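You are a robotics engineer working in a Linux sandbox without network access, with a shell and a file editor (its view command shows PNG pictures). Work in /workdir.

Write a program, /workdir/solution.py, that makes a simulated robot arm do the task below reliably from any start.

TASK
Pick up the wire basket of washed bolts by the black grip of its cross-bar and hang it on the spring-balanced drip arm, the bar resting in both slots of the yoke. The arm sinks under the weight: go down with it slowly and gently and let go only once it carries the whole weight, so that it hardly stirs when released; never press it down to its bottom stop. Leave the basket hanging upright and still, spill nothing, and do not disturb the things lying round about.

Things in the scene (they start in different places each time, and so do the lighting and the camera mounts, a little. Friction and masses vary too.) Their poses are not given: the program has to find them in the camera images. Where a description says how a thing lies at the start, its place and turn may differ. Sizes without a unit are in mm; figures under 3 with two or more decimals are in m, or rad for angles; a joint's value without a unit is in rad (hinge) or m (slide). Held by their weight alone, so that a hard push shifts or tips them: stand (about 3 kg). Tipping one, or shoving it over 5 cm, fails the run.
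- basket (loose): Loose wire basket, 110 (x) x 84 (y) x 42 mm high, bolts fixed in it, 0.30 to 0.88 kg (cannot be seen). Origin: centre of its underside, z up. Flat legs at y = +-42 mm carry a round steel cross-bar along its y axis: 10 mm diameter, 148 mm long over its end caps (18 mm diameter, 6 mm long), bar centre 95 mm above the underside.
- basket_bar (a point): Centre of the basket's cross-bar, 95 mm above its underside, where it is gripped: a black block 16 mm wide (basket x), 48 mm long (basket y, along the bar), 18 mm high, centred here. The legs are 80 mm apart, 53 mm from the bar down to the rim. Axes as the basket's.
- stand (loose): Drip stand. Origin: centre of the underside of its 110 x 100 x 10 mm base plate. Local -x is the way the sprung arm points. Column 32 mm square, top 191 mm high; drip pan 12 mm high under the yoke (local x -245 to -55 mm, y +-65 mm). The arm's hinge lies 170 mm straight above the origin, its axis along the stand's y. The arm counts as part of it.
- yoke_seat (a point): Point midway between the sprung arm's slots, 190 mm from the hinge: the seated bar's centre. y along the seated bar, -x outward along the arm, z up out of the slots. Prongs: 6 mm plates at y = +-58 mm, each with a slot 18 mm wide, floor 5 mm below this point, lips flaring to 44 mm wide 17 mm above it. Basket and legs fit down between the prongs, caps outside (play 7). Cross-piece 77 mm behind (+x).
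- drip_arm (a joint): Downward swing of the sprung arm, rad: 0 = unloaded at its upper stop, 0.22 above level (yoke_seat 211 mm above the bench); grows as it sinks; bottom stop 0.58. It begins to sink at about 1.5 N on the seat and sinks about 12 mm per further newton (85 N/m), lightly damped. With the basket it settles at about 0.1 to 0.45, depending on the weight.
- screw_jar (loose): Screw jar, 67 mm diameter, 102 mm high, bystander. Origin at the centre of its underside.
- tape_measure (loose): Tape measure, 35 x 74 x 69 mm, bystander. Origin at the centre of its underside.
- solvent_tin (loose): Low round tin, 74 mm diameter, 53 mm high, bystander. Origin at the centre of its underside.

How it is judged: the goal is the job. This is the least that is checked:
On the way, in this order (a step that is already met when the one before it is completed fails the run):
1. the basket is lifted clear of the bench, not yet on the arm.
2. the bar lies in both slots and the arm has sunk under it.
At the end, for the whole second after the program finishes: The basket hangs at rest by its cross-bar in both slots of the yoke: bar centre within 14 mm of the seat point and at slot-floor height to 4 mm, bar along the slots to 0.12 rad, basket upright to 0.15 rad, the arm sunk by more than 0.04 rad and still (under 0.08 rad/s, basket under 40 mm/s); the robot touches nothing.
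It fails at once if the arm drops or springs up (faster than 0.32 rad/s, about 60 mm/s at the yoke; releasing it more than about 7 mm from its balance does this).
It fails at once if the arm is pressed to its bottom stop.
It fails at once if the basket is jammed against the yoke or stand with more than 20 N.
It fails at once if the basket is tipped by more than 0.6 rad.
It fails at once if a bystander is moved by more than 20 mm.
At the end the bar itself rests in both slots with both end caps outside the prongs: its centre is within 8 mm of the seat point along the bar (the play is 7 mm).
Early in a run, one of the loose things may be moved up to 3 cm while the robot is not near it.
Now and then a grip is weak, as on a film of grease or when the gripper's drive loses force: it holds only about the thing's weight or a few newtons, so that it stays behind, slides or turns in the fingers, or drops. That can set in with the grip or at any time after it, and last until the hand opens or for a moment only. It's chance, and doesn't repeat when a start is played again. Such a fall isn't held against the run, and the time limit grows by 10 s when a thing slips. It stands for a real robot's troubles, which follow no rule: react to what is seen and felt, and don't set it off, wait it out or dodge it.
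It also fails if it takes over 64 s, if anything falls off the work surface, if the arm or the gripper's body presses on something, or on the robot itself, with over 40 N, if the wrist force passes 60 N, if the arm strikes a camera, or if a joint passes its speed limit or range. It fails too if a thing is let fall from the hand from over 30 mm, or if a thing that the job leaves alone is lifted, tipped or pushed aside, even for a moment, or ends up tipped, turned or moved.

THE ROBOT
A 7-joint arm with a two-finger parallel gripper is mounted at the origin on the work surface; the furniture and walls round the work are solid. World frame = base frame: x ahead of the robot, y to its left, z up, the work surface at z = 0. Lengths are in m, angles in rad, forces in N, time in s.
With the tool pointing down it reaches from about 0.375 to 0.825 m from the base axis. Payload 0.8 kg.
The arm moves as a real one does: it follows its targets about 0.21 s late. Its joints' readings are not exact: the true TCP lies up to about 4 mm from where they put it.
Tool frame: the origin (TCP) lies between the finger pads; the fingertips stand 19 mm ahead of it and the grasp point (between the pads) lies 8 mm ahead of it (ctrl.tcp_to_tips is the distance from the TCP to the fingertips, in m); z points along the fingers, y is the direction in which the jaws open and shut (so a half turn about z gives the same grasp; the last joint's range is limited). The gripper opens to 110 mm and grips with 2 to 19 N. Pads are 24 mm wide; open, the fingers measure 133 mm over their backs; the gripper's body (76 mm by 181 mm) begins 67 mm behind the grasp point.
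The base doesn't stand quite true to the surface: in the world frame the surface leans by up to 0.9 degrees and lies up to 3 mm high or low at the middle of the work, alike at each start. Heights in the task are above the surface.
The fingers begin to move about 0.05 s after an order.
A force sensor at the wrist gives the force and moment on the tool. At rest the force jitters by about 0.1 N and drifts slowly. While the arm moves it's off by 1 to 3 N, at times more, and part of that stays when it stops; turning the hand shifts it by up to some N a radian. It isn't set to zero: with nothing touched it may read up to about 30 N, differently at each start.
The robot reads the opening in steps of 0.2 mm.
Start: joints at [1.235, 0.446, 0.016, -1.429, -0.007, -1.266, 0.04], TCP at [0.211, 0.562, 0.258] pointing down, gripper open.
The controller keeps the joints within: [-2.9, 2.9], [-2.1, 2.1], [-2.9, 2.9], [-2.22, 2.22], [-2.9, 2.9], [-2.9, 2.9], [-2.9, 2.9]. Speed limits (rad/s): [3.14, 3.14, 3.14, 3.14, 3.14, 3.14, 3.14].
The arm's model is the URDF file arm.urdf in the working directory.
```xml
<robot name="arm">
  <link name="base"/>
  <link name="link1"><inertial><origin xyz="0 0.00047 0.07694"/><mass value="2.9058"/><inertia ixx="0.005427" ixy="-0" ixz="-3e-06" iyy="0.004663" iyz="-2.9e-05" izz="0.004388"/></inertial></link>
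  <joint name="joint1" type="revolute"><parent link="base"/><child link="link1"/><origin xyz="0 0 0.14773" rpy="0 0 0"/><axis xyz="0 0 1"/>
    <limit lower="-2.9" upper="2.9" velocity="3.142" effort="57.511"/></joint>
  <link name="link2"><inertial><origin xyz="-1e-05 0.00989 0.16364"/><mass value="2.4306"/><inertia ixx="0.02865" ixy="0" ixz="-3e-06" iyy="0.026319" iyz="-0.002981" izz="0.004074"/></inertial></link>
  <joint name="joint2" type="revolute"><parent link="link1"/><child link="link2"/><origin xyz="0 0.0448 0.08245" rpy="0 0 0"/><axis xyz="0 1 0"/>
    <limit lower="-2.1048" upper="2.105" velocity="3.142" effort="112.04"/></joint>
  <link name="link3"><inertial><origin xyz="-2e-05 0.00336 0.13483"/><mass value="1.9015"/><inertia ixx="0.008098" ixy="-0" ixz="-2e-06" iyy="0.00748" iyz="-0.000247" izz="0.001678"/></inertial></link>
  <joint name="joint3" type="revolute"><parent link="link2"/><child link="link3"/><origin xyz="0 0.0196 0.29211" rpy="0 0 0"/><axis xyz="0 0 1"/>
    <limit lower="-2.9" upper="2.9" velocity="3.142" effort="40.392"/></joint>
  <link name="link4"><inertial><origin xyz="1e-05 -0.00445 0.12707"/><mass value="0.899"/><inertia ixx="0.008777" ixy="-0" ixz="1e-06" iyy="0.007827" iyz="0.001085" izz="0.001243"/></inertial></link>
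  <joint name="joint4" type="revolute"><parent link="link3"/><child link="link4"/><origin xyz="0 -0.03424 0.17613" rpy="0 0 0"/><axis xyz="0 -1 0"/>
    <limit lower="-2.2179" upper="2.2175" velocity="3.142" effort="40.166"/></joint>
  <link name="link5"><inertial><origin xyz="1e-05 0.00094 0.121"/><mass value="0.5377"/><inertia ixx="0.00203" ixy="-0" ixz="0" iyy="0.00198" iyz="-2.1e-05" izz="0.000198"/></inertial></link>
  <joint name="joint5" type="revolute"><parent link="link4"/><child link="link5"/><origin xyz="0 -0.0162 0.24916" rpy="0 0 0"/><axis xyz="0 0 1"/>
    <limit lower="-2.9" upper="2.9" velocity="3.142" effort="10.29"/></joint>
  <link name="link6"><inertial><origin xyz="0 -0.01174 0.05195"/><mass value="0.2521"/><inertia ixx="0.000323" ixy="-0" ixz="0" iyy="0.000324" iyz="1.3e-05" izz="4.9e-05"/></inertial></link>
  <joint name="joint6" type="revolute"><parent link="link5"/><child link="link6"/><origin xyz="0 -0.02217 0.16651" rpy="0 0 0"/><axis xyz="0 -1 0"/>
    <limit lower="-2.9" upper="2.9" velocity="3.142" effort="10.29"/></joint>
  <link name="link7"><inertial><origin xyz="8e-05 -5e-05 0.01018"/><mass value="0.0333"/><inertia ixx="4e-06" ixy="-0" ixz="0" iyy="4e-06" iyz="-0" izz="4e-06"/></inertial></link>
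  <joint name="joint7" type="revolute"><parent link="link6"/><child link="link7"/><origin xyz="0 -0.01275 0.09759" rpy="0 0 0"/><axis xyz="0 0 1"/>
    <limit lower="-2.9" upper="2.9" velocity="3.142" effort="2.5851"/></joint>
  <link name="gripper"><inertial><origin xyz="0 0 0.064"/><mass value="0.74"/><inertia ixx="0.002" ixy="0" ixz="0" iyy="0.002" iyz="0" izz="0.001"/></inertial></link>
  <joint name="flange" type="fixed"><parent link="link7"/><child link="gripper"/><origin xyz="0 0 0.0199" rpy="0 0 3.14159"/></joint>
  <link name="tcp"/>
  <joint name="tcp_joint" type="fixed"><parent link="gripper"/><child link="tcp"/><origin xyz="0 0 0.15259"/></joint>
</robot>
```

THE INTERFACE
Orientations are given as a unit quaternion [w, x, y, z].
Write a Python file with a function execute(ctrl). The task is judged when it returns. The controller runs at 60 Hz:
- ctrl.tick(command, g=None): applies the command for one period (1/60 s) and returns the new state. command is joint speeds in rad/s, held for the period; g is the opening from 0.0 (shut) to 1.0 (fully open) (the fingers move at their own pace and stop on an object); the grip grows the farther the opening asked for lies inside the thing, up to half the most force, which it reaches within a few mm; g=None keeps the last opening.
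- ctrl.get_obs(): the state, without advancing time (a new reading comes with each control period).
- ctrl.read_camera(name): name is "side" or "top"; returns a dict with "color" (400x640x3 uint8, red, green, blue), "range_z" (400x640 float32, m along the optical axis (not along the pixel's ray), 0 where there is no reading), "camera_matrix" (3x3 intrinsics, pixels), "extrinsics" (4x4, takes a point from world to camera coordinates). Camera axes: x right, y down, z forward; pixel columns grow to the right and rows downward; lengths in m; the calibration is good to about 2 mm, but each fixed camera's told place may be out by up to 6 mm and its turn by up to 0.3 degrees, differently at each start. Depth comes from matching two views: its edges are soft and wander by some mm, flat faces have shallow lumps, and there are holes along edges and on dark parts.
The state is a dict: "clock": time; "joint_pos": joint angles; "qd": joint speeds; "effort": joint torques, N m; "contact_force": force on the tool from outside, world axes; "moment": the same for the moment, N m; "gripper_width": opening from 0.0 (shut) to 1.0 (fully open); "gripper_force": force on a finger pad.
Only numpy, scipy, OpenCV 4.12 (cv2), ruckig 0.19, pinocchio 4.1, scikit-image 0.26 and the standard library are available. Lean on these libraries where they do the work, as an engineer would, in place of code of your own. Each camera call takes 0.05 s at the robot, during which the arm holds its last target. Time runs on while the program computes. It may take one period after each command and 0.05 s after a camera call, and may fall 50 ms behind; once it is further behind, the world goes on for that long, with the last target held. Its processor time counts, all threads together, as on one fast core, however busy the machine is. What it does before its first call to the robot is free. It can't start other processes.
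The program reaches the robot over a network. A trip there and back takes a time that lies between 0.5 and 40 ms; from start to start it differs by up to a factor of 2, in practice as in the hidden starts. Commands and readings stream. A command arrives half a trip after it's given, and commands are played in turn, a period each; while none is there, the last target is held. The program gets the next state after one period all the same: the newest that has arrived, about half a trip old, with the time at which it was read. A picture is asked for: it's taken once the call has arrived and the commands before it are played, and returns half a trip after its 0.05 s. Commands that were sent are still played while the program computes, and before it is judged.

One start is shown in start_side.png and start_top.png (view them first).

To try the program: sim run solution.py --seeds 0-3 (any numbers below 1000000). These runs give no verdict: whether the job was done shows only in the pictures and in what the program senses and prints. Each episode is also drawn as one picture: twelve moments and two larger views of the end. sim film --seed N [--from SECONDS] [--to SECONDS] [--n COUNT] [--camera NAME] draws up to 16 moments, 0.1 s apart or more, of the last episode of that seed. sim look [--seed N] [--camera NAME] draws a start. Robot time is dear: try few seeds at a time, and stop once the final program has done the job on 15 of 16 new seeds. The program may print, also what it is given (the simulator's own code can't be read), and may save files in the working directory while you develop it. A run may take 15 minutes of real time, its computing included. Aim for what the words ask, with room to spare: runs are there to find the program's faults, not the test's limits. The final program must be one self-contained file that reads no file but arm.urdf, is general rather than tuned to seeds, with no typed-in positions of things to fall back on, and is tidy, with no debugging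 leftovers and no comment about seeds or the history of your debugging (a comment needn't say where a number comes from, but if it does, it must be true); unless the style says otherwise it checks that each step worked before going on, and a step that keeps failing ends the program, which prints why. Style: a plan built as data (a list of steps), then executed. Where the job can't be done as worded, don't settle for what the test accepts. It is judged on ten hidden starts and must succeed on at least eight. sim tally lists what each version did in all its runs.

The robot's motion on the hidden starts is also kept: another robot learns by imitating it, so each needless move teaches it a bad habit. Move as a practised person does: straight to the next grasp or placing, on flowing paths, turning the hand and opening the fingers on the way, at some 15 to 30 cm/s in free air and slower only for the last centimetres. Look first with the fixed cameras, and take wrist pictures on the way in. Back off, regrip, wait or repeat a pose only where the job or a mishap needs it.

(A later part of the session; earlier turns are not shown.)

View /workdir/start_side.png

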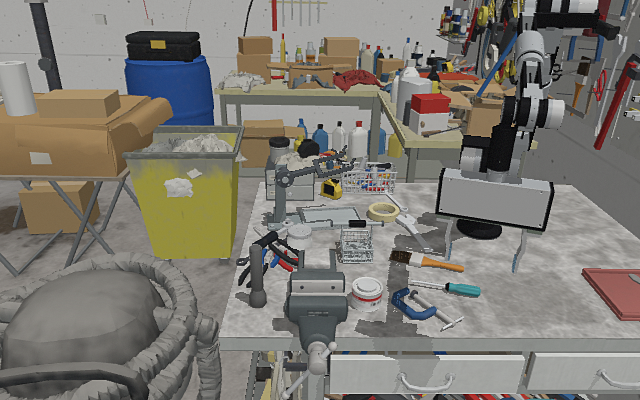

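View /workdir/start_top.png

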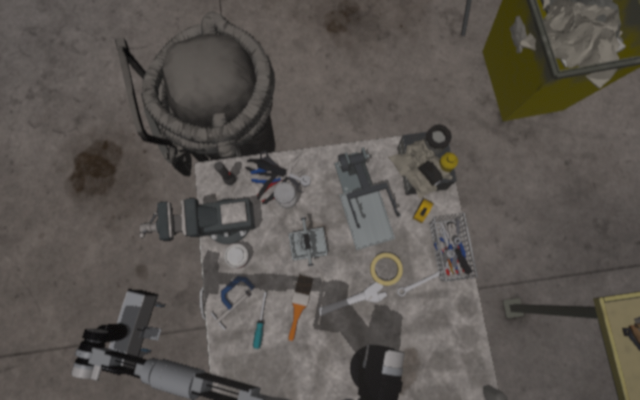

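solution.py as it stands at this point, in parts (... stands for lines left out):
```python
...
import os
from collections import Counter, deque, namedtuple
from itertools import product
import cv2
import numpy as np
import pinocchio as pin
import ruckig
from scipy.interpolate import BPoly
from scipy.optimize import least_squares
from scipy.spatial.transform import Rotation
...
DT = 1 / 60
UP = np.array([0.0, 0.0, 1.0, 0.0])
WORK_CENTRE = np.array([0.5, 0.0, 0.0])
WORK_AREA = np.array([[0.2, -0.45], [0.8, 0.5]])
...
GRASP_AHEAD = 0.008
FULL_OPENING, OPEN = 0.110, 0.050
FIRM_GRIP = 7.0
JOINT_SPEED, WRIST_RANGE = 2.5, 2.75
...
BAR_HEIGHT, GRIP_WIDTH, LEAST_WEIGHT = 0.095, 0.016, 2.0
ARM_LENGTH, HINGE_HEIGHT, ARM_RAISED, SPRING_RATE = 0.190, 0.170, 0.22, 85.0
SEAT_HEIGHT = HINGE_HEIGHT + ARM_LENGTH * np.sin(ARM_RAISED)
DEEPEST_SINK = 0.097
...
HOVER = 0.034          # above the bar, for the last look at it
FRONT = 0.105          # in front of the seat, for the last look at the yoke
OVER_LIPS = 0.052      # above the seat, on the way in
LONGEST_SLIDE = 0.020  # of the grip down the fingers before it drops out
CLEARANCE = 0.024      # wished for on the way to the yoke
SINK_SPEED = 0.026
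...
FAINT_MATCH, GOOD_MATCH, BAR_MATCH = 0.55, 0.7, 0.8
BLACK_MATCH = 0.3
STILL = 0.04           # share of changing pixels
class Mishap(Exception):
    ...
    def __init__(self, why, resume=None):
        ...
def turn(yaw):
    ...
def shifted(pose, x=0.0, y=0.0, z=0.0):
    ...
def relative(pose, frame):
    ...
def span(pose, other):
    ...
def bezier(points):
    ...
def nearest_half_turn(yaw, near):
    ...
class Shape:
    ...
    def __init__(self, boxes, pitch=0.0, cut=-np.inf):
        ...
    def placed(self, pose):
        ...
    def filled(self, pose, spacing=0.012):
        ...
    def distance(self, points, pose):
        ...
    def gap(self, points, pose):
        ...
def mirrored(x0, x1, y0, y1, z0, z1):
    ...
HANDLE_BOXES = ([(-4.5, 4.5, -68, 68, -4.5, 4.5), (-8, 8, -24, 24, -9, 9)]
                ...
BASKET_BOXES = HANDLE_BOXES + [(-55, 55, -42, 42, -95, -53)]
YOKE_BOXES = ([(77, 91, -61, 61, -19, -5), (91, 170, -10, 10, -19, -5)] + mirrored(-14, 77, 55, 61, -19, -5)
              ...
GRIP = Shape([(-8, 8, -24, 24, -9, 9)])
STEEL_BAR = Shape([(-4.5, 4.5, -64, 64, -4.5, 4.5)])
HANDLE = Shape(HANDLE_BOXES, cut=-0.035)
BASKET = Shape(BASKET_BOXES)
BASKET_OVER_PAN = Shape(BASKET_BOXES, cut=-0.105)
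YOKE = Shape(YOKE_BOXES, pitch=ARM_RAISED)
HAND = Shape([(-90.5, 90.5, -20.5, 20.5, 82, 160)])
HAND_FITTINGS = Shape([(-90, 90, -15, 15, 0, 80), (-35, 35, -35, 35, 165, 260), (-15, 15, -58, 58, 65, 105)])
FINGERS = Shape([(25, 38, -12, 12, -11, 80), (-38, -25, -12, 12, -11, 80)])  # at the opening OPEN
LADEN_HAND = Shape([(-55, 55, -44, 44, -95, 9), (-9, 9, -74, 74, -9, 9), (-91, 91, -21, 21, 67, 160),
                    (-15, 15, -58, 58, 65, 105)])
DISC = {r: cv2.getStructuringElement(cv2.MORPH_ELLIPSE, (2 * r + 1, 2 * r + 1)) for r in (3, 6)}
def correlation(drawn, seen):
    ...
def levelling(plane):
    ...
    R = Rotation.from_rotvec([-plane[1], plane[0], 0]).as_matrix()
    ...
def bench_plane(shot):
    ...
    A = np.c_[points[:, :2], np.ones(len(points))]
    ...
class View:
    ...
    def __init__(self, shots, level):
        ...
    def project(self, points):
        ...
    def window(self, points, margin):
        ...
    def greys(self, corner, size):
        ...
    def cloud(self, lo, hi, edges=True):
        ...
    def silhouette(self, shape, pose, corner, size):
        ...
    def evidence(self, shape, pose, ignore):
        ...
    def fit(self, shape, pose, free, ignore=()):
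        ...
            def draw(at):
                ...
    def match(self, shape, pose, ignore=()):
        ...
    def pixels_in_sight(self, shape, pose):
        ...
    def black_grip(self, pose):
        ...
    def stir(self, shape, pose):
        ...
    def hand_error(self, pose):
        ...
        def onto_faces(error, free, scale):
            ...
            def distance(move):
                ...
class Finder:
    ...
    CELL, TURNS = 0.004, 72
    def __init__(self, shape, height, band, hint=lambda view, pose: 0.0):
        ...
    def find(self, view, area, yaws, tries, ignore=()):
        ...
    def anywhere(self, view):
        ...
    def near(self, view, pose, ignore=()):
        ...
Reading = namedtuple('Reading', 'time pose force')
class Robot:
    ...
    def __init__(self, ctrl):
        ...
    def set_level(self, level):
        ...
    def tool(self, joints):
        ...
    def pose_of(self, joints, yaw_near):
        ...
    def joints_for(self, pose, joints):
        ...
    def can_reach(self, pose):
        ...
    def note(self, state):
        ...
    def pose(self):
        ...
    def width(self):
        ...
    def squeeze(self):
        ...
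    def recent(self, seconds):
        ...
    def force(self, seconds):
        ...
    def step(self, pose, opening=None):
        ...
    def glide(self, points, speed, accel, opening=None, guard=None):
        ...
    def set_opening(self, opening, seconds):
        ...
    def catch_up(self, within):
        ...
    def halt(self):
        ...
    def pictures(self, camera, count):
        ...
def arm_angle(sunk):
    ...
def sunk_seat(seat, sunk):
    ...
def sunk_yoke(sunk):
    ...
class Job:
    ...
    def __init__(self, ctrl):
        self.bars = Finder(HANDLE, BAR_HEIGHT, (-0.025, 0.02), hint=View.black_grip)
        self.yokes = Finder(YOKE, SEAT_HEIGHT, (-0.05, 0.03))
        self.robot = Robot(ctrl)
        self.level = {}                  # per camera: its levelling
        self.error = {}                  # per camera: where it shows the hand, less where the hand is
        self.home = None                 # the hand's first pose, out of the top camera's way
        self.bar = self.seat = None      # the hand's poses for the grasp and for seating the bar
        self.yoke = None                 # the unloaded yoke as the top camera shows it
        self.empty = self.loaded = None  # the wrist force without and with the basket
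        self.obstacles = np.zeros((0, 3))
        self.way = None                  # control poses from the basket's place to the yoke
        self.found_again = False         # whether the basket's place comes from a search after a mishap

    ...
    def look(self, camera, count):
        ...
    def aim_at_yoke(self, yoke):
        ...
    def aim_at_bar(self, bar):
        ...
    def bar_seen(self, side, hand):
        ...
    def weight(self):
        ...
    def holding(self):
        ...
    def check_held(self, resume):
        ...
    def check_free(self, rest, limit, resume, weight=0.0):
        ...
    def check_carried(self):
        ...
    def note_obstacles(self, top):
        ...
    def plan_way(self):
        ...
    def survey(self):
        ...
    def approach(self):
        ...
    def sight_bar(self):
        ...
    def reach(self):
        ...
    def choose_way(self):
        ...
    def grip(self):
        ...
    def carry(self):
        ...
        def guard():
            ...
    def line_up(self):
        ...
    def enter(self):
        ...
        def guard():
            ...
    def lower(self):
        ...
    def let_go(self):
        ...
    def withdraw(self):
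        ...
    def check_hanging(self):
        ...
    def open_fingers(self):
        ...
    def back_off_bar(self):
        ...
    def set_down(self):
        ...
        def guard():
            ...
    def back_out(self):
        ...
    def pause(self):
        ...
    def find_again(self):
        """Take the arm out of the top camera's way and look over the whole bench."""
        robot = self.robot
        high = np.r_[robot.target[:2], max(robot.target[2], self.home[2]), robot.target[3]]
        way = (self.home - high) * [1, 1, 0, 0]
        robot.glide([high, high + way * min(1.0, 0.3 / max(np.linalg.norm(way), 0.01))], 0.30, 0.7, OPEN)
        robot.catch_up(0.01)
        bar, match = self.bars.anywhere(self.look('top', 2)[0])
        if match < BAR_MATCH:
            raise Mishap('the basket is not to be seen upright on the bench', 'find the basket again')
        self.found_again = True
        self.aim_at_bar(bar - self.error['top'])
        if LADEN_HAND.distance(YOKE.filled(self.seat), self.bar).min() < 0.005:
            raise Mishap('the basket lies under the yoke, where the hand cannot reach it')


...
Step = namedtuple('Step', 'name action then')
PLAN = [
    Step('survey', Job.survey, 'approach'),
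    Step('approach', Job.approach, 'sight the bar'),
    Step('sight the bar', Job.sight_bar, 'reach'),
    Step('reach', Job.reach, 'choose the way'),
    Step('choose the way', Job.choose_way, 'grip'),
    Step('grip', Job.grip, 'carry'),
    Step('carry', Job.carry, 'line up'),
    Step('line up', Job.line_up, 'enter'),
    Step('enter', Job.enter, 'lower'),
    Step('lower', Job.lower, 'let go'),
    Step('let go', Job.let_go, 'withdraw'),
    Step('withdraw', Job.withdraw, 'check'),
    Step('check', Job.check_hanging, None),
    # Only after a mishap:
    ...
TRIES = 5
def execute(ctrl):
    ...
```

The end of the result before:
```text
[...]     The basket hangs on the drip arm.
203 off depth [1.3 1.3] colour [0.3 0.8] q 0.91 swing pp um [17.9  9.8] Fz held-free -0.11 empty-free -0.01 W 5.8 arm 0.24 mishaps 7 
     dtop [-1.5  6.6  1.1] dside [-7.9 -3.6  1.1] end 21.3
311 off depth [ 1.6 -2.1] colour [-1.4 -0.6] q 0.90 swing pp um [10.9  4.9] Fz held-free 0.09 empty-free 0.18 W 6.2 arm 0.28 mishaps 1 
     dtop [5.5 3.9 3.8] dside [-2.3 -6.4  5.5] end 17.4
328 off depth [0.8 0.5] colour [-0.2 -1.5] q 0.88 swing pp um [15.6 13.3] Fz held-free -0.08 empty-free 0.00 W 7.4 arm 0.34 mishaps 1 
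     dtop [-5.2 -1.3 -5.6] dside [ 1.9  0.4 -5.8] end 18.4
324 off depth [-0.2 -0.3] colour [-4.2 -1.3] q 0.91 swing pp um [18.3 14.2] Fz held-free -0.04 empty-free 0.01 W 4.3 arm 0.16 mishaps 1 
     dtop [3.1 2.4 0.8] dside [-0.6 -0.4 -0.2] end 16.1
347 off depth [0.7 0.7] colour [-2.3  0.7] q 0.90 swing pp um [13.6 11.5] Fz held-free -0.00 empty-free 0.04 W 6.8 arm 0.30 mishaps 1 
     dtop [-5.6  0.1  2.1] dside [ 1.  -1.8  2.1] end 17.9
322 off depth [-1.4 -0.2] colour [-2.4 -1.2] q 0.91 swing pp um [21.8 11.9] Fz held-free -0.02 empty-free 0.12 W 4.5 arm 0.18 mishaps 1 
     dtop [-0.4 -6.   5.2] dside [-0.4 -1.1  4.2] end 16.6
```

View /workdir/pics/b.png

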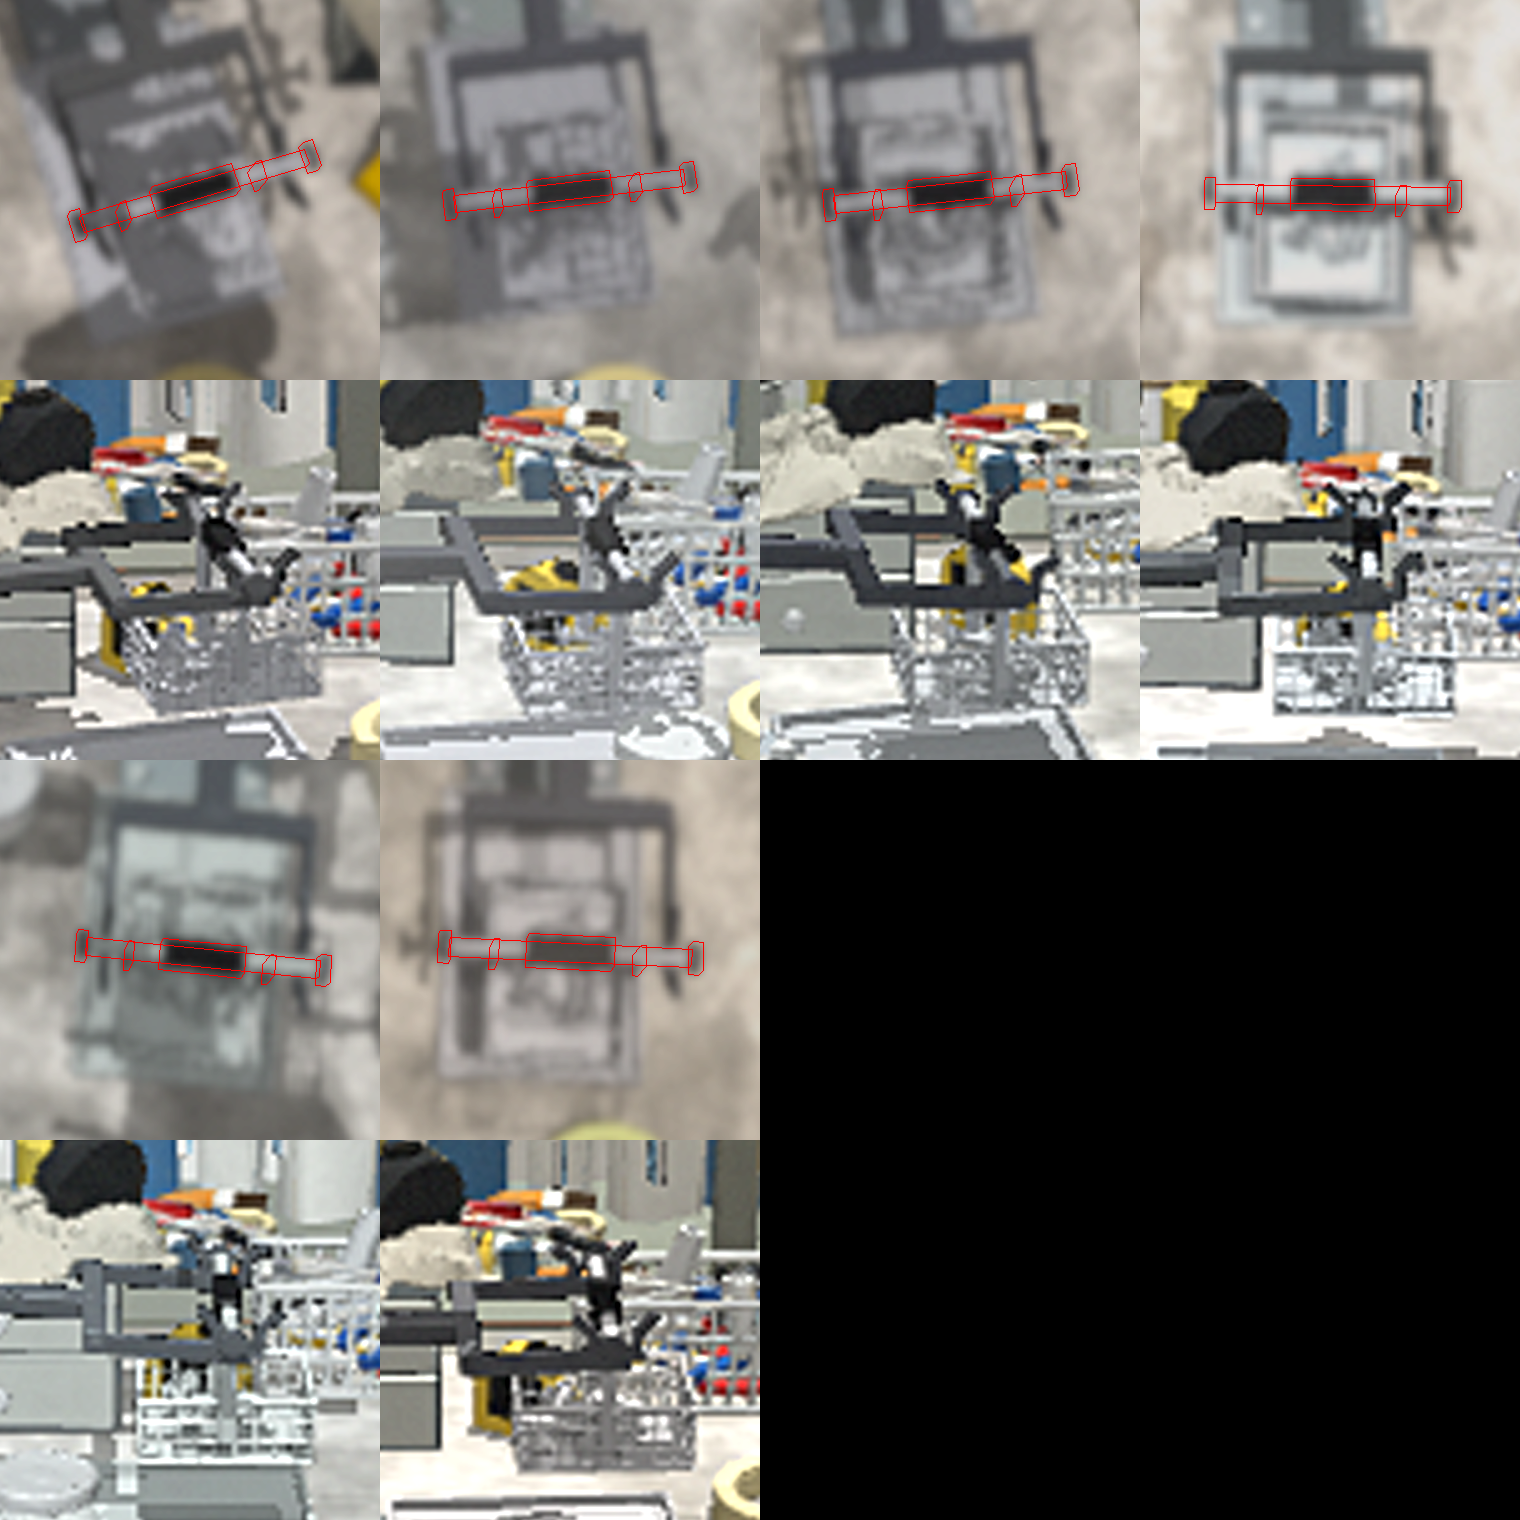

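```bash
cd /workdir; python3 - <<'E'
s=open('solution.py').read()
s=s.replace("""        self.obstacles = np.zeros((0, 3))
""","""        self.obstacles = np.zeros((0, 3))  # points on the things standing about
""")
s=s.replace("""        self.found_again = True
""","""        self.found_again = True
""")
open('solution.py','w').write(s)
E
awk 'length>120{print FILENAME": "FNR}' solution.py; grep -n "print\|seed" solution.py; sed -n '95,150p;318,365p' solution.py; sed -n '/def back_out/,$p' solution.py; sim run solution.py --seeds 1000-1007 | grep -v "printed\|drawn"
```

```text
736:                print(f'The arm has sunk {1000 * sunk:.0f} mm; of {self.weight:.1f} N the hand bears {-surplus:.2f} N.')
864:            print(f"{job.robot.state['clock']:.1f} s, {name}: {mishap}")
866:                print(f'Giving up at "{name}".')
869:    print('The basket hangs on the drip arm.')
        self.boxes = np.array(boxes, float).reshape(-1, 3, 2) / 1000
        self.pitch = Rotation.from_rotvec([0, pitch, 0]).as_matrix()
        self.corners = self.boxes[:, np.arange(3), np.array(list(np.ndindex(2, 2, 2)))] @ self.pitch.T
        self.cut = cut

    def placed(self, pose):
        return self.corners @ turn(pose[3]).T + pose[:3]

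    def filled(self, pose, spacing=0.012):
        """Points all through the shape."""
        grids = [np.meshgrid(*(np.linspace(a, b, int((b - a) / spacing) + 2) for a, b in box)) for box in self.boxes]
        return np.hstack([np.reshape(grid, (3, -1)) for grid in grids]).T @ (turn(pose[3]) @ self.pitch).T + pose[:3]

    def distance(self, points, pose):
        return np.linalg.norm(self.gap(points, pose), axis=1)

    def gap(self, points, pose):
        """Vector to each point from the nearest point of the shape."""
        R = turn(pose[3]) @ self.pitch
        local = ((points - pose[:3]) @ R)[:, None]
        gaps = local - np.clip(local, self.boxes[..., 0], self.boxes[..., 1])
        return gaps[np.arange(len(gaps)), np.einsum('pbi,pbi->pb', gaps, gaps).argmin(1)] @ R.T


def mirrored(x0, x1, y0, y1, z0, z1):
    return [(x0, x1, y0, y1, z0, z1), (x0, x1, -y1, -y0, z0, z1)]


HANDLE_BOXES = ([(-4.5, 4.5, -68, 68, -4.5, 4.5), (-8, 8, -24, 24, -9, 9)]
                + mirrored(-8, 8, 68, 74, -8, 8) + mirrored(-6, 6, 40, 43, -35, 0))
BASKET_BOXES = HANDLE_BOXES + [(-55, 55, -42, 42, -95, -53)]
YOKE_BOXES = ([(77, 91, -61, 61, -19, -5), (91, 170, -10, 10, -19, -5)] + mirrored(-14, 77, 55, 61, -19, -5)
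              + mirrored(9, 15, 55, 61, -5, 7) + mirrored(15, 25, 55, 61, 7, 17)
              + mirrored(-15, -9, 55, 61, -5, 7) + mirrored(-25, -15, 55, 61, 7, 17))
GRIP = Shape([(-8, 8, -24, 24, -9, 9)])
STEEL_BAR = Shape([(-4.5, 4.5, -64, 64, -4.5, 4.5)])
HANDLE = Shape(HANDLE_BOXES, cut=-0.035)
BASKET = Shape(BASKET_BOXES)
BASKET_OVER_PAN = Shape(BASKET_BOXES, cut=-0.105)
YOKE = Shape(YOKE_BOXES, pitch=ARM_RAISED)
HAND = Shape([(-90.5, 90.5, -20.5, 20.5, 82, 160)])
HAND_FITTINGS = Shape([(-90, 90, -15, 15, 0, 80), (-35, 35, -35, 35, 165, 260), (-15, 15, -58, 58, 65, 105)])
FINGERS = Shape([(25, 38, -12, 12, -11, 80), (-38, -25, -12, 12, -11, 80)])  # at the opening OPEN
LADEN_HAND = Shape([(-55, 55, -44, 44, -95, 9), (-9, 9, -74, 74, -9, 9), (-91, 91, -21, 21, 67, 160),
                    (-15, 15, -58, 58, 65, 105)])
DISC = {r: cv2.getStructuringElement(cv2.MORPH_ELLIPSE, (2 * r + 1, 2 * r + 1)) for r in (3, 6)}


def correlation(drawn, seen):
    return float(np.corrcoef(drawn, seen)[0, 1]) if min(drawn.sum(), seen.sum()) > 15 else 0.0


def levelling(plane):
    """The transform from the world to a frame in which a plane (slopes, height) lies at z = 0."""
    R = Rotation.from_rotvec([-plane[1], plane[0], 0]).as_matrix()
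    return pin.SE3(R, WORK_CENTRE - R @ (WORK_CENTRE + [0, 0, plane[2]]))
            on, beside = gap < 0.002, (gap > 0.012) & (gap < 0.030)
            self.templates.append(np.float32(on / on.sum() - 2 * beside / beside.sum()).reshape(2 * half + 1, -1))

    def find(self, view, area, yaws, tries, ignore=()):
        """The best of a few candidate poses within an area and a range of yaw, and its match."""
        lo, hi = area[0] - self.pad, area[1] + self.pad
        points = view.cloud(np.r_[lo, self.band[0]], np.r_[hi, self.band[1]])
        points += (points - view.eye) * (self.height - points[:, 2:]) / (points[:, 2:] - view.eye[2])
        edges = [np.arange(a - self.CELL / 2, b + self.CELL, self.CELL) for a, b in zip(lo, hi)]
        grid = cv2.dilate(np.float32(np.histogram2d(points[:, 0], points[:, 1], edges)[0] > 0), None)
        turns = np.arange(round(yaws[0] / self.step), round(yaws[1] / self.step) + 1)
        scores = np.array([cv2.matchTemplate(grid, self.templates[k % self.TURNS], cv2.TM_CCORR) for k in turns])
        fits = []
        for _ in range(tries):
            k, i, j = np.unravel_index(scores.argmax(), scores.shape)
            guess = np.r_[area[0] + self.CELL * np.array([i, j]), self.height, turns[k] * self.step]
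            fits.append(view.fit(self.shape, guess, [0, 1, 3], ignore))
            scores[:, max(i - 6, 0):i + 7, max(j - 6, 0):j + 7] = -np.inf
        best, _ = max(fits, key=lambda fit: fit[1] + self.hint(view, fit[0]))
        best = max((shifted(best, y=slide) for slide in (0, -0.007, 0.007, -0.014, 0.014)),
                   key=lambda pose: view.match(self.shape, pose, ignore) + self.hint(view, pose))
        return view.fit(self.shape, best, [0, 1, 3], ignore)

    def anywhere(self, view):
        return self.find(view, WORK_AREA, (-np.pi / 2, np.pi / 2), tries=4)

    def near(self, view, pose, ignore=()):
        return self.find(view, pose[:2] + [[-0.045], [0.045]], pose[3] + np.array([-0.4, 0.4]), 3, ignore)


# ---------------------------------------------------------------------------------------- moving

Reading = namedtuple('Reading', 'time pose force')


class Robot:
    """The arm, kept upright on the bench and steered by the pose of its hand."""

    def __init__(self, ctrl):
        folder = '' if os.path.exists('arm.urdf') else os.path.dirname(__file__)
        self.model = pin.buildModelFromUrdf(os.path.join(folder, 'arm.urdf'))
        self.data, self.tcp = self.model.createData(), self.model.getFrameId('tcp')
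        self.ctrl, self.state = ctrl, ctrl.get_obs()
        self.joints = np.array(self.state['joint_pos'])
        self.opening = FULL_OPENING
        self.set_level(pin.SE3.Identity())

    def set_level(self, level):
    def back_out(self):
        robot = self.robot
        over = np.r_[robot.target[:2], self.seat[2] + OVER_LIPS, robot.target[3]]
        robot.glide([over], SINK_SPEED, 0.2)
        robot.glide([shifted(over, x=-FRONT - relative(over, self.seat)[0])], 0.1, 0.35)
        robot.catch_up(0.002)

    def pause(self):
        self.robot.set_opening(self.robot.opening, 1.5)

    def find_again(self):
        """Take the arm out of the top camera's way and look over the whole bench."""
        robot = self.robot
        high = np.r_[robot.target[:2], max(robot.target[2], self.home[2]), robot.target[3]]
        way = (self.home - high) * [1, 1, 0, 0]
        robot.glide([high, high + way * min(1.0, 0.3 / max(np.linalg.norm(way), 0.01))], 0.30, 0.7, OPEN)
        robot.catch_up(0.01)
        bar, match = self.bars.anywhere(self.look('top', 2)[0])
        if match < BAR_MATCH:
            raise Mishap('the basket is not to be seen upright on the bench', 'find the basket again')
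        self.found_again = True
        self.aim_at_bar(bar - self.error['top'])
        if LADEN_HAND.distance(YOKE.filled(self.seat), self.bar).min() < 0.005:
            raise Mishap('the basket lies under the yoke, where the hand cannot reach it')


# Each step checks its own outcome. `then` names the step that follows when it has worked.
Step = namedtuple('Step', 'name action then')
PLAN = [
    Step('survey', Job.survey, 'approach'),
    Step('approach', Job.approach, 'sight the bar'),
    Step('sight the bar', Job.sight_bar, 'reach'),
    Step('reach', Job.reach, 'choose the way'),
    Step('choose the way', Job.choose_way, 'grip'),
    Step('grip', Job.grip, 'carry'),
    Step('carry', Job.carry, 'line up'),
    Step('line up', Job.line_up, 'enter'),
    Step('enter', Job.enter, 'lower'),
    Step('lower', Job.lower, 'let go'),
    Step('let go', Job.let_go, 'withdraw'),
    Step('withdraw', Job.withdraw, 'check'),
    Step('check', Job.check_hanging, None),
    # Only after a mishap:
    Step('open the fingers', Job.open_fingers, 'grip'),
    Step('set the basket down', Job.set_down, 'back off the bar'),
    Step('back off the bar', Job.back_off_bar, 'sight the bar'),
    Step('find the basket again', Job.find_again, 'approach'),
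    Step('feel again', Job.pause, 'line up'),
    Step('back out of the yoke', Job.back_out, 'line up'),
    Step('let it settle', Job.pause, 'check'),
]
TRIES = 5


def execute(ctrl):
    job, steps, failures = Job(ctrl), {step.name: step for step in PLAN}, Counter()
    name = PLAN[0].name
    while name:
        step = steps[name]
        try:
            step.action(job)
            name = step.then
        except Mishap as mishap:
            failures[name] += 1
            print(f"{job.robot.state['clock']:.1f} s, {name}: {mishap}")
            if mishap.resume is None or failures[name] >= TRIES:
                print(f'Giving up at "{name}".')
                return
            name = mishap.resume
    print('The basket hangs on the drip arm.')
seed 1000: ran (23.71 s, 0.57 s of it while the program computed)
  peaks (forces smoothed over 0.04 s; joint_speed as a share of its limit): {'wrist_N': 9.52, 'joint_speed': 0.58}
    5.8 s, carry: the basket slipped out of the fingers
    The arm has sunk 77 mm; of 8.4 N the hand bears -0.00 N.
    The basket hangs on the drip arm.
seed 1001: ran (17.38 s, 0.42 s of it while the program computed)
  peaks (forces smoothed over 0.04 s; joint_speed as a share of its limit): {'wrist_N': 5.97, 'joint_speed': 0.32}
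    The arm has sunk 33 mm; of 4.5 N the hand bears 0.08 N.
    The basket hangs on the drip arm.
seed 1002: ran (18.77 s, 0.44 s of it while the program computed)
  peaks (forces smoothed over 0.04 s; joint_speed as a share of its limit): {'wrist_N': 8.68, 'joint_speed': 0.3}
    The arm has sunk 67 mm; of 7.8 N the hand bears -0.01 N.
    The basket hangs on the drip arm.
seed 1003: ran (17.41 s, 0.47 s of it while the program computed)
  peaks (forces smoothed over 0.04 s; joint_speed as a share of its limit): {'wrist_N': 5.62, 'joint_speed': 0.57}
    The arm has sunk 36 mm; of 4.7 N the hand bears 0.07 N.
    The basket hangs on the drip arm.
seed 1004: ran (18.76 s, 0.43 s of it while the program computed)
  peaks (forces smoothed over 0.04 s; joint_speed as a share of its limit): {'wrist_N': 8.2, 'joint_speed': 0.28}
    The arm has sunk 66 mm; of 7.6 N the hand bears -0.02 N.
    The basket hangs on the drip arm.
seed 1005: ran (17.62 s, 0.38 s of it while the program computed)
  peaks (forces smoothed over 0.04 s; joint_speed as a share of its limit): {'wrist_N': 7.15, 'joint_speed': 0.23}
    The arm has sunk 53 mm; of 6.3 N the hand bears 0.16 N.
    The basket hangs on the drip arm.
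seed 1006: ran (17.4 s, 0.49 s of it while the program computed)
  peaks (forces smoothed over 0.04 s; joint_speed as a share of its limit): {'wrist_N': 4.49, 'joint_speed': 0.51}
    The arm has sunk 25 mm; of 3.9 N the hand bears 0.13 N.
    The basket hangs on the drip arm.
seed 1007: ran (18.14 s, 0.44 s of it while the program computed)
  peaks (forces smoothed over 0.04 s; joint_speed as a share of its limit): {'wrist_N': 7.47, 'joint_speed': 0.33}
    The arm has sunk 56 mm; of 6.7 N the hand bears 0.04 N.
    The basket hangs on the drip arm.
8 run
```

```bash
cd /workdir; sim run solution.py --seeds 1008-1015 | grep -v "printed\|drawn"; ls pics | grep -E "_10(0|1)[0-9]"
```

```text
seed 1008: ran (18.28 s, 0.49 s of it while the program computed)
  peaks (forces smoothed over 0.04 s; joint_speed as a share of its limit): {'wrist_N': 8.0, 'joint_speed': 0.34}
    The arm has sunk 64 mm; of 7.1 N the hand bears 0.02 N.
    The basket hangs on the drip arm.
seed 1009: ran (17.17 s, 0.5 s of it while the program computed)
  peaks (forces smoothed over 0.04 s; joint_speed as a share of its limit): {'wrist_N': 3.75, 'joint_speed': 0.25}
    The arm has sunk 18 mm; of 3.3 N the hand bears 0.05 N.
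    The basket hangs on the drip arm.
seed 1010: ran (19.77 s, 0.57 s of it while the program computed)
  peaks (forces smoothed over 0.04 s; joint_speed as a share of its limit): {'wrist_N': 9.62, 'joint_speed': 0.49}
    The arm has sunk 77 mm; of 8.7 N the hand bears 0.05 N.
    The basket hangs on the drip arm.
seed 1011: ran (18.44 s, 0.52 s of it while the program computed)
  peaks (forces smoothed over 0.04 s; joint_speed as a share of its limit): {'wrist_N': 5.96, 'joint_speed': 0.48}
    The arm has sunk 41 mm; of 5.2 N the hand bears 0.11 N.
    The basket hangs on the drip arm.
seed 1012: ran (17.29 s, 0.45 s of it while the program computed)
  peaks (forces smoothed over 0.04 s; joint_speed as a share of its limit): {'wrist_N': 4.63, 'joint_speed': 0.58}
    The arm has sunk 29 mm; of 4.0 N the hand bears 0.11 N.
    The basket hangs on the drip arm.
seed 1013: ran (19.38 s, 0.5 s of it while the program computed)
  peaks (forces smoothed over 0.04 s; joint_speed as a share of its limit): {'wrist_N': 7.95, 'joint_speed': 0.49}
    The arm has sunk 62 mm; of 7.2 N the hand bears 0.02 N.
    The basket hangs on the drip arm.
seed 1014: ran (19.59 s, 0.5 s of it while the program computed)
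  peaks (forces smoothed over 0.04 s; joint_speed as a share of its limit): {'wrist_N': 9.5, 'joint_speed': 0.49}
    The arm has sunk 78 mm; of 8.9 N the hand bears 0.06 N.
    The basket hangs on the drip arm.
seed 1015: ran (21.5 s, 0.54 s of it while the program computed)
  peaks (forces smoothed over 0.04 s; joint_speed as a share of its limit): {'wrist_N': 7.4, 'joint_speed': 0.51}
    5.5 s, carry: the basket slipped out of the fingers
    The arm has sunk 53 mm; of 6.3 N the hand bears 0.11 N.
    The basket hangs on the drip arm.
8 run
film_121_1000.png
film_121_1001.png
film_121_1002.png
film_121_1003.png
film_121_1004.png
film_121_1005.png
film_121_1006.png
film_121_1007.png
film_129_1008.png
film_129_1009.png
film_129_1010.png
film_129_1011.png
film_129_1012.png
film_129_1013.png
film_129_1014.png
film_129_1015.png
```

```bash
cd /workdir; python3 - <<'E'
import cv2,glob,numpy as np
fs=sorted(glob.glob('pics/film_*_10[01][0-9].png'),key=lambda s:s[-8:])
im=cv2.imread(fs[0]);print(im.shape)
cr=[cv2.imread(f)[-376:] for f in fs]
for c,f in zip(cr,fs): cv2.putText(c,f[-8:-4],(500,360),0,0.9,(0,0,255),2)
for k in range(4): cv2.imwrite(f'pics/end{k}.png',np.vstack(cr[4*k:4*k+4]))
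E
sim tally | tail -12
```

View /workdir/pics/end0.png

```text
(1125, 1200, 3)
version 5, dev/i1.py: 1 runs, on seeds 21; peak wrist force 4 N, highest fall 77 mm, largest shift of a thing to be left alone 0 mm
version 6, dev/i2.py: 1 runs, on seeds 22; peak wrist force 9 N, highest fall 0 mm, largest shift of a thing to be left alone 0 mm
version 7, dev/i3.py: 1 runs, on seeds 23; peak wrist force 5 N, highest fall 16 mm, largest shift of a thing to be left alone 0 mm
version 8, dev/i4.py: 1 runs, on seeds 24; peak wrist force 9 N, highest fall 101 mm, largest shift of a thing to be left alone 0 mm
version 9, dev/run.py: 6 runs, on seeds 24-29; peak wrist force 9 N, highest fall 0 mm, largest shift of a thing to be left alone 0 mm
version 10, dev/i5.py: 1 runs, on seeds 30; peak wrist force 5 N, highest fall 0 mm, largest shift of a thing to be left alone 0 mm
version 11, dev/i6.py: 1 runs, on seeds 31; peak wrist force 6 N, highest fall 0 mm, largest shift of a thing to be left alone 0 mm
version 12, solution.py: 8 runs, on seeds 100-107; peak wrist force 10 N, highest fall 0 mm, largest shift of a thing to be left alone 0 mm
version 13, dev/run.py: 9 runs, on seeds 100,102,203,311,322,324,328,347; peak wrist force 10 N, highest fall 0 mm, largest shift of a thing to be left alone 0 mm
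version 14, solution.py: 8 runs, on seeds 200-207; peak wrist force 16 N, highest fall 0 mm, largest shift of a thing to be left alone 0 mm
version 15, dev/cap2.py: 48 runs, on seeds 300-347; peak wrist force 0 N, highest fall 0 mm, largest shift of a thing to be left alone 0 mm
version 16, solution.py as it stands: 16 runs, on seeds 1000-1015; peak wrist force 10 N, highest fall 0 mm, largest shift of a thing to be left alone 0 mm
```

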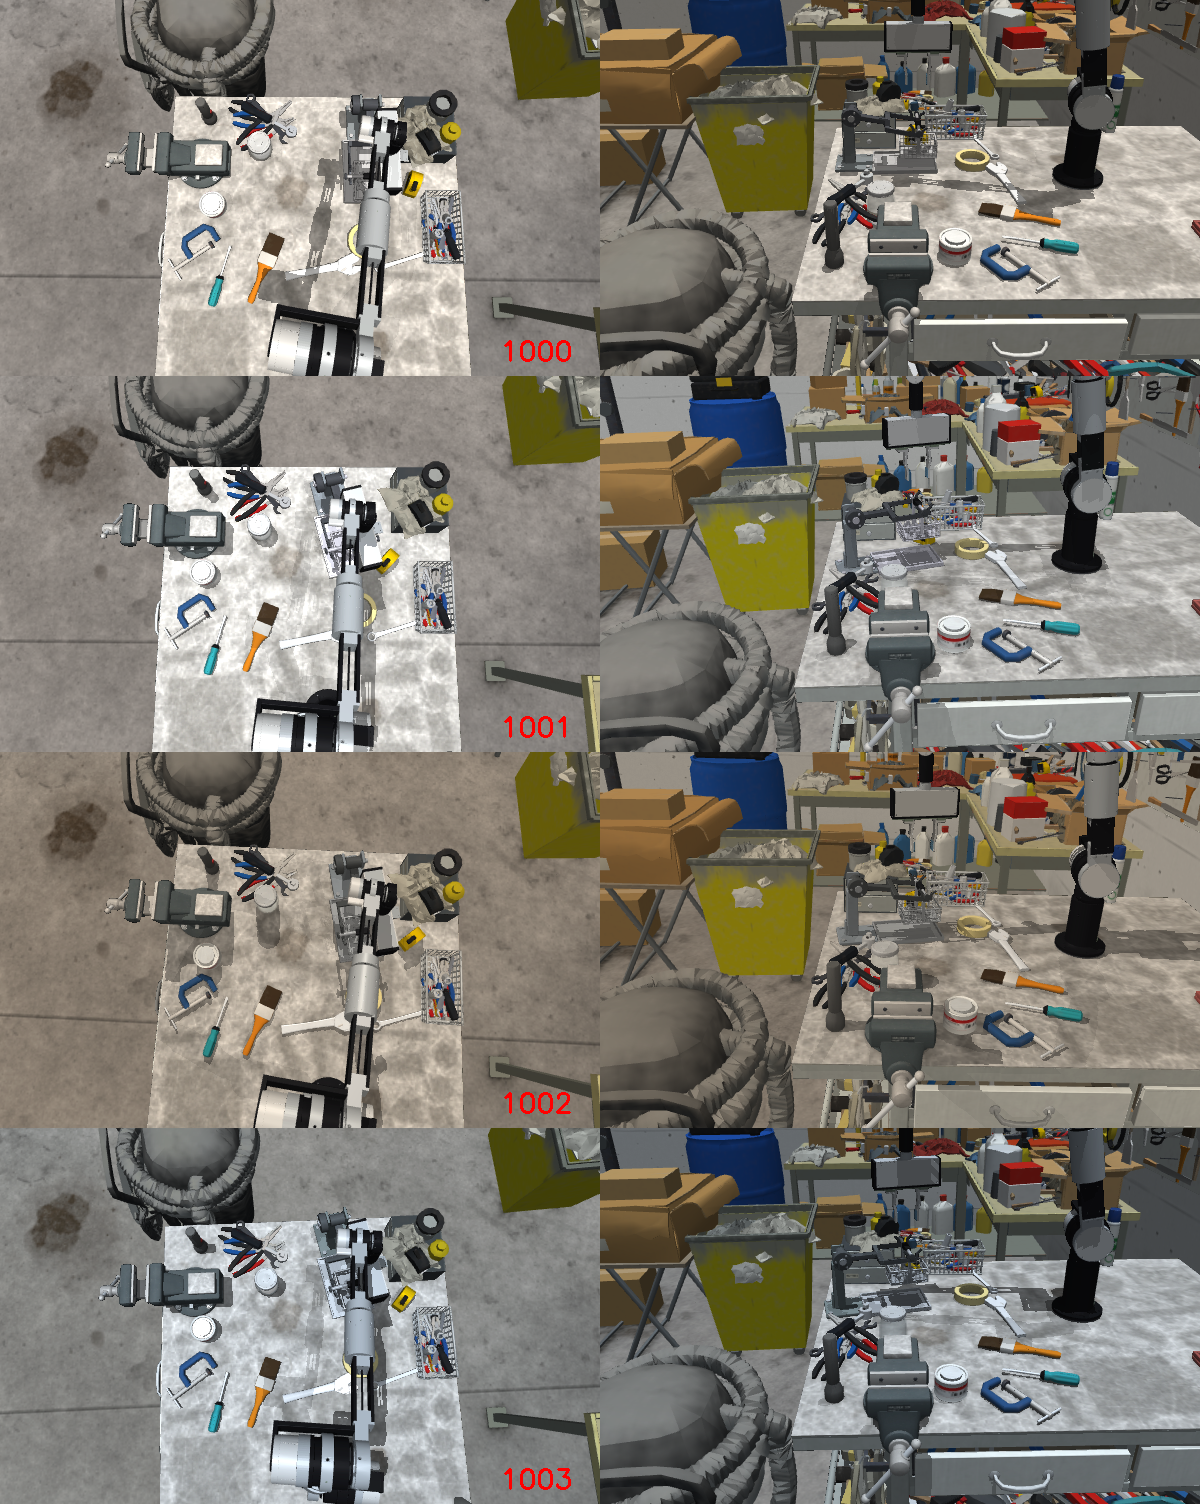

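```bash
cd /workdir; python3 - <<'E'
import cv2,glob,numpy as np
fs=sorted(glob.glob('pics/film_*_10[01][0-9].png'),key=lambda s:s[-8:])
cr=[]
for f in fs:
    c=cv2.imread(f)[-376:][50:220,810:990]
    c=cv2.resize(c,None,fx=2.2,fy=2.2,interpolation=cv2.INTER_CUBIC)
    cv2.putText(c,f[-8:-4],(5,365),0,0.8,(0,0,255),2);cr.append(c)
cv2.imwrite('pics/endz.png',np.vstack([np.hstack(cr[4*k:4*k+4]) for k in range(4)]))
E
sim tally | head -8; sim film --seed 1015 --from 4 --to 10 --n 12 --camera side; grep -n "seed\|print(" solution.py
```

View /workdir/pics/endz.png

```text
versions 1-4: 28 runs
version 5, dev/i1.py: 1 runs, on seeds 21; peak wrist force 4 N, highest fall 77 mm, largest shift of a thing to be left alone 0 mm
version 6, dev/i2.py: 1 runs, on seeds 22; peak wrist force 9 N, highest fall 0 mm, largest shift of a thing to be left alone 0 mm
version 7, dev/i3.py: 1 runs, on seeds 23; peak wrist force 5 N, highest fall 16 mm, largest shift of a thing to be left alone 0 mm
version 8, dev/i4.py: 1 runs, on seeds 24; peak wrist force 9 N, highest fall 101 mm, largest shift of a thing to be left alone 0 mm
version 9, dev/run.py: 6 runs, on seeds 24-29; peak wrist force 9 N, highest fall 0 mm, largest shift of a thing to be left alone 0 mm
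version 10, dev/i5.py: 1 runs, on seeds 30; peak wrist force 5 N, highest fall 0 mm, largest shift of a thing to be left alone 0 mm
version 11, dev/i6.py: 1 runs, on seeds 31; peak wrist force 6 N, highest fall 0 mm, largest shift of a thing to be left alone 0 mm
picture: /workdir/pics/part_9_1015.png
736:                print(f'The arm has sunk {1000 * sunk:.0f} mm; of {self.weight:.1f} N the hand bears {-surplus:.2f} N.')
864:            print(f"{job.robot.state['clock']:.1f} s, {name}: {mishap}")
866:                print(f'Giving up at "{name}".')
869:    print('The basket hangs on the drip arm.')
```

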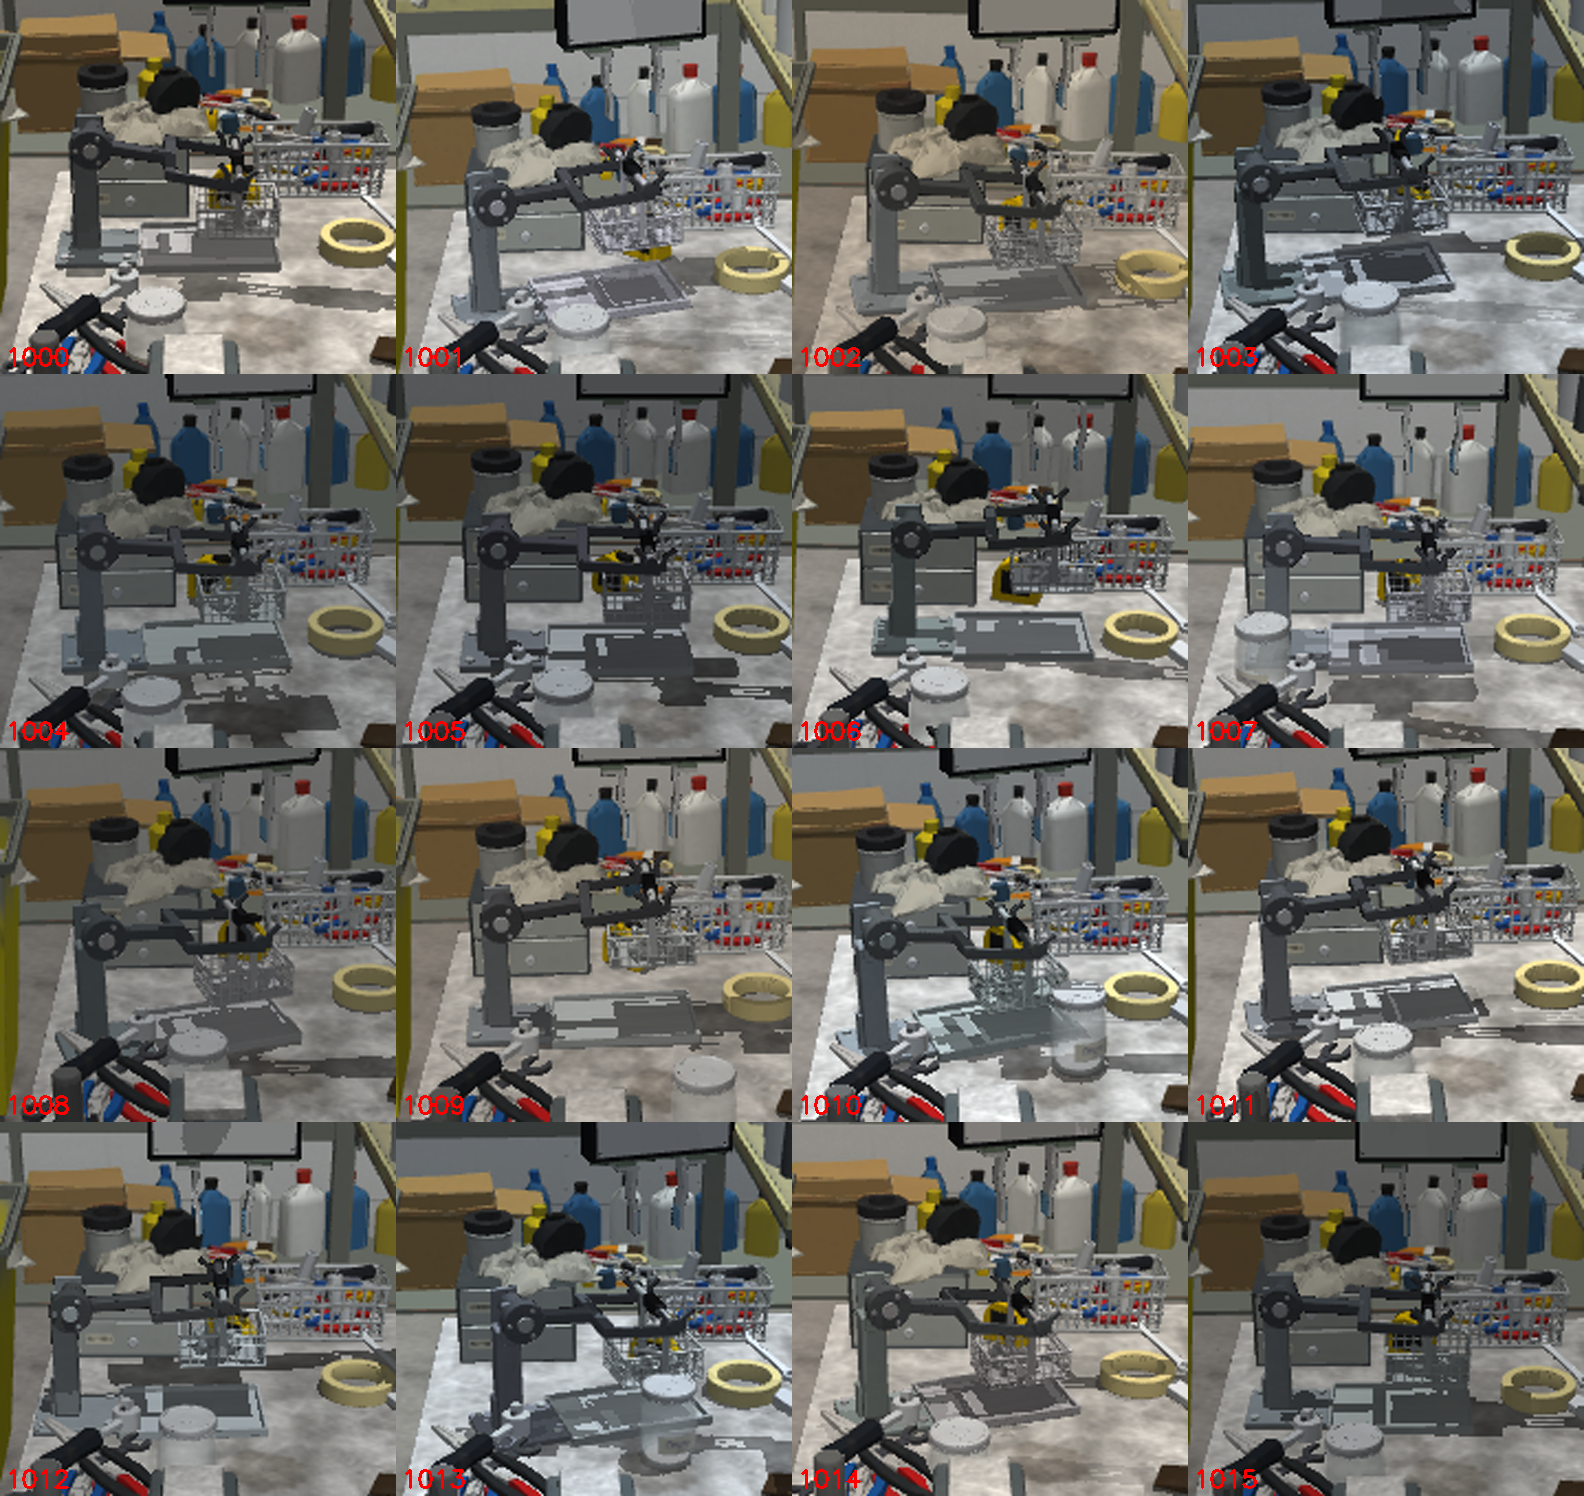

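View /workdir/pics/part_9_1015.png

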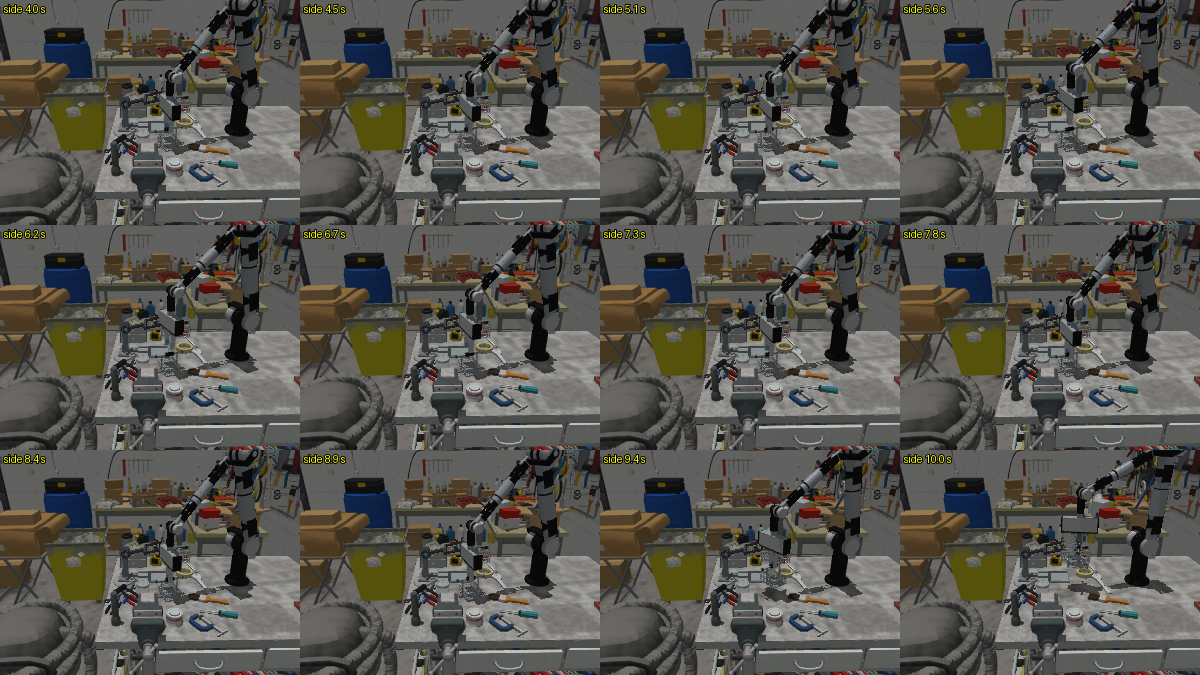

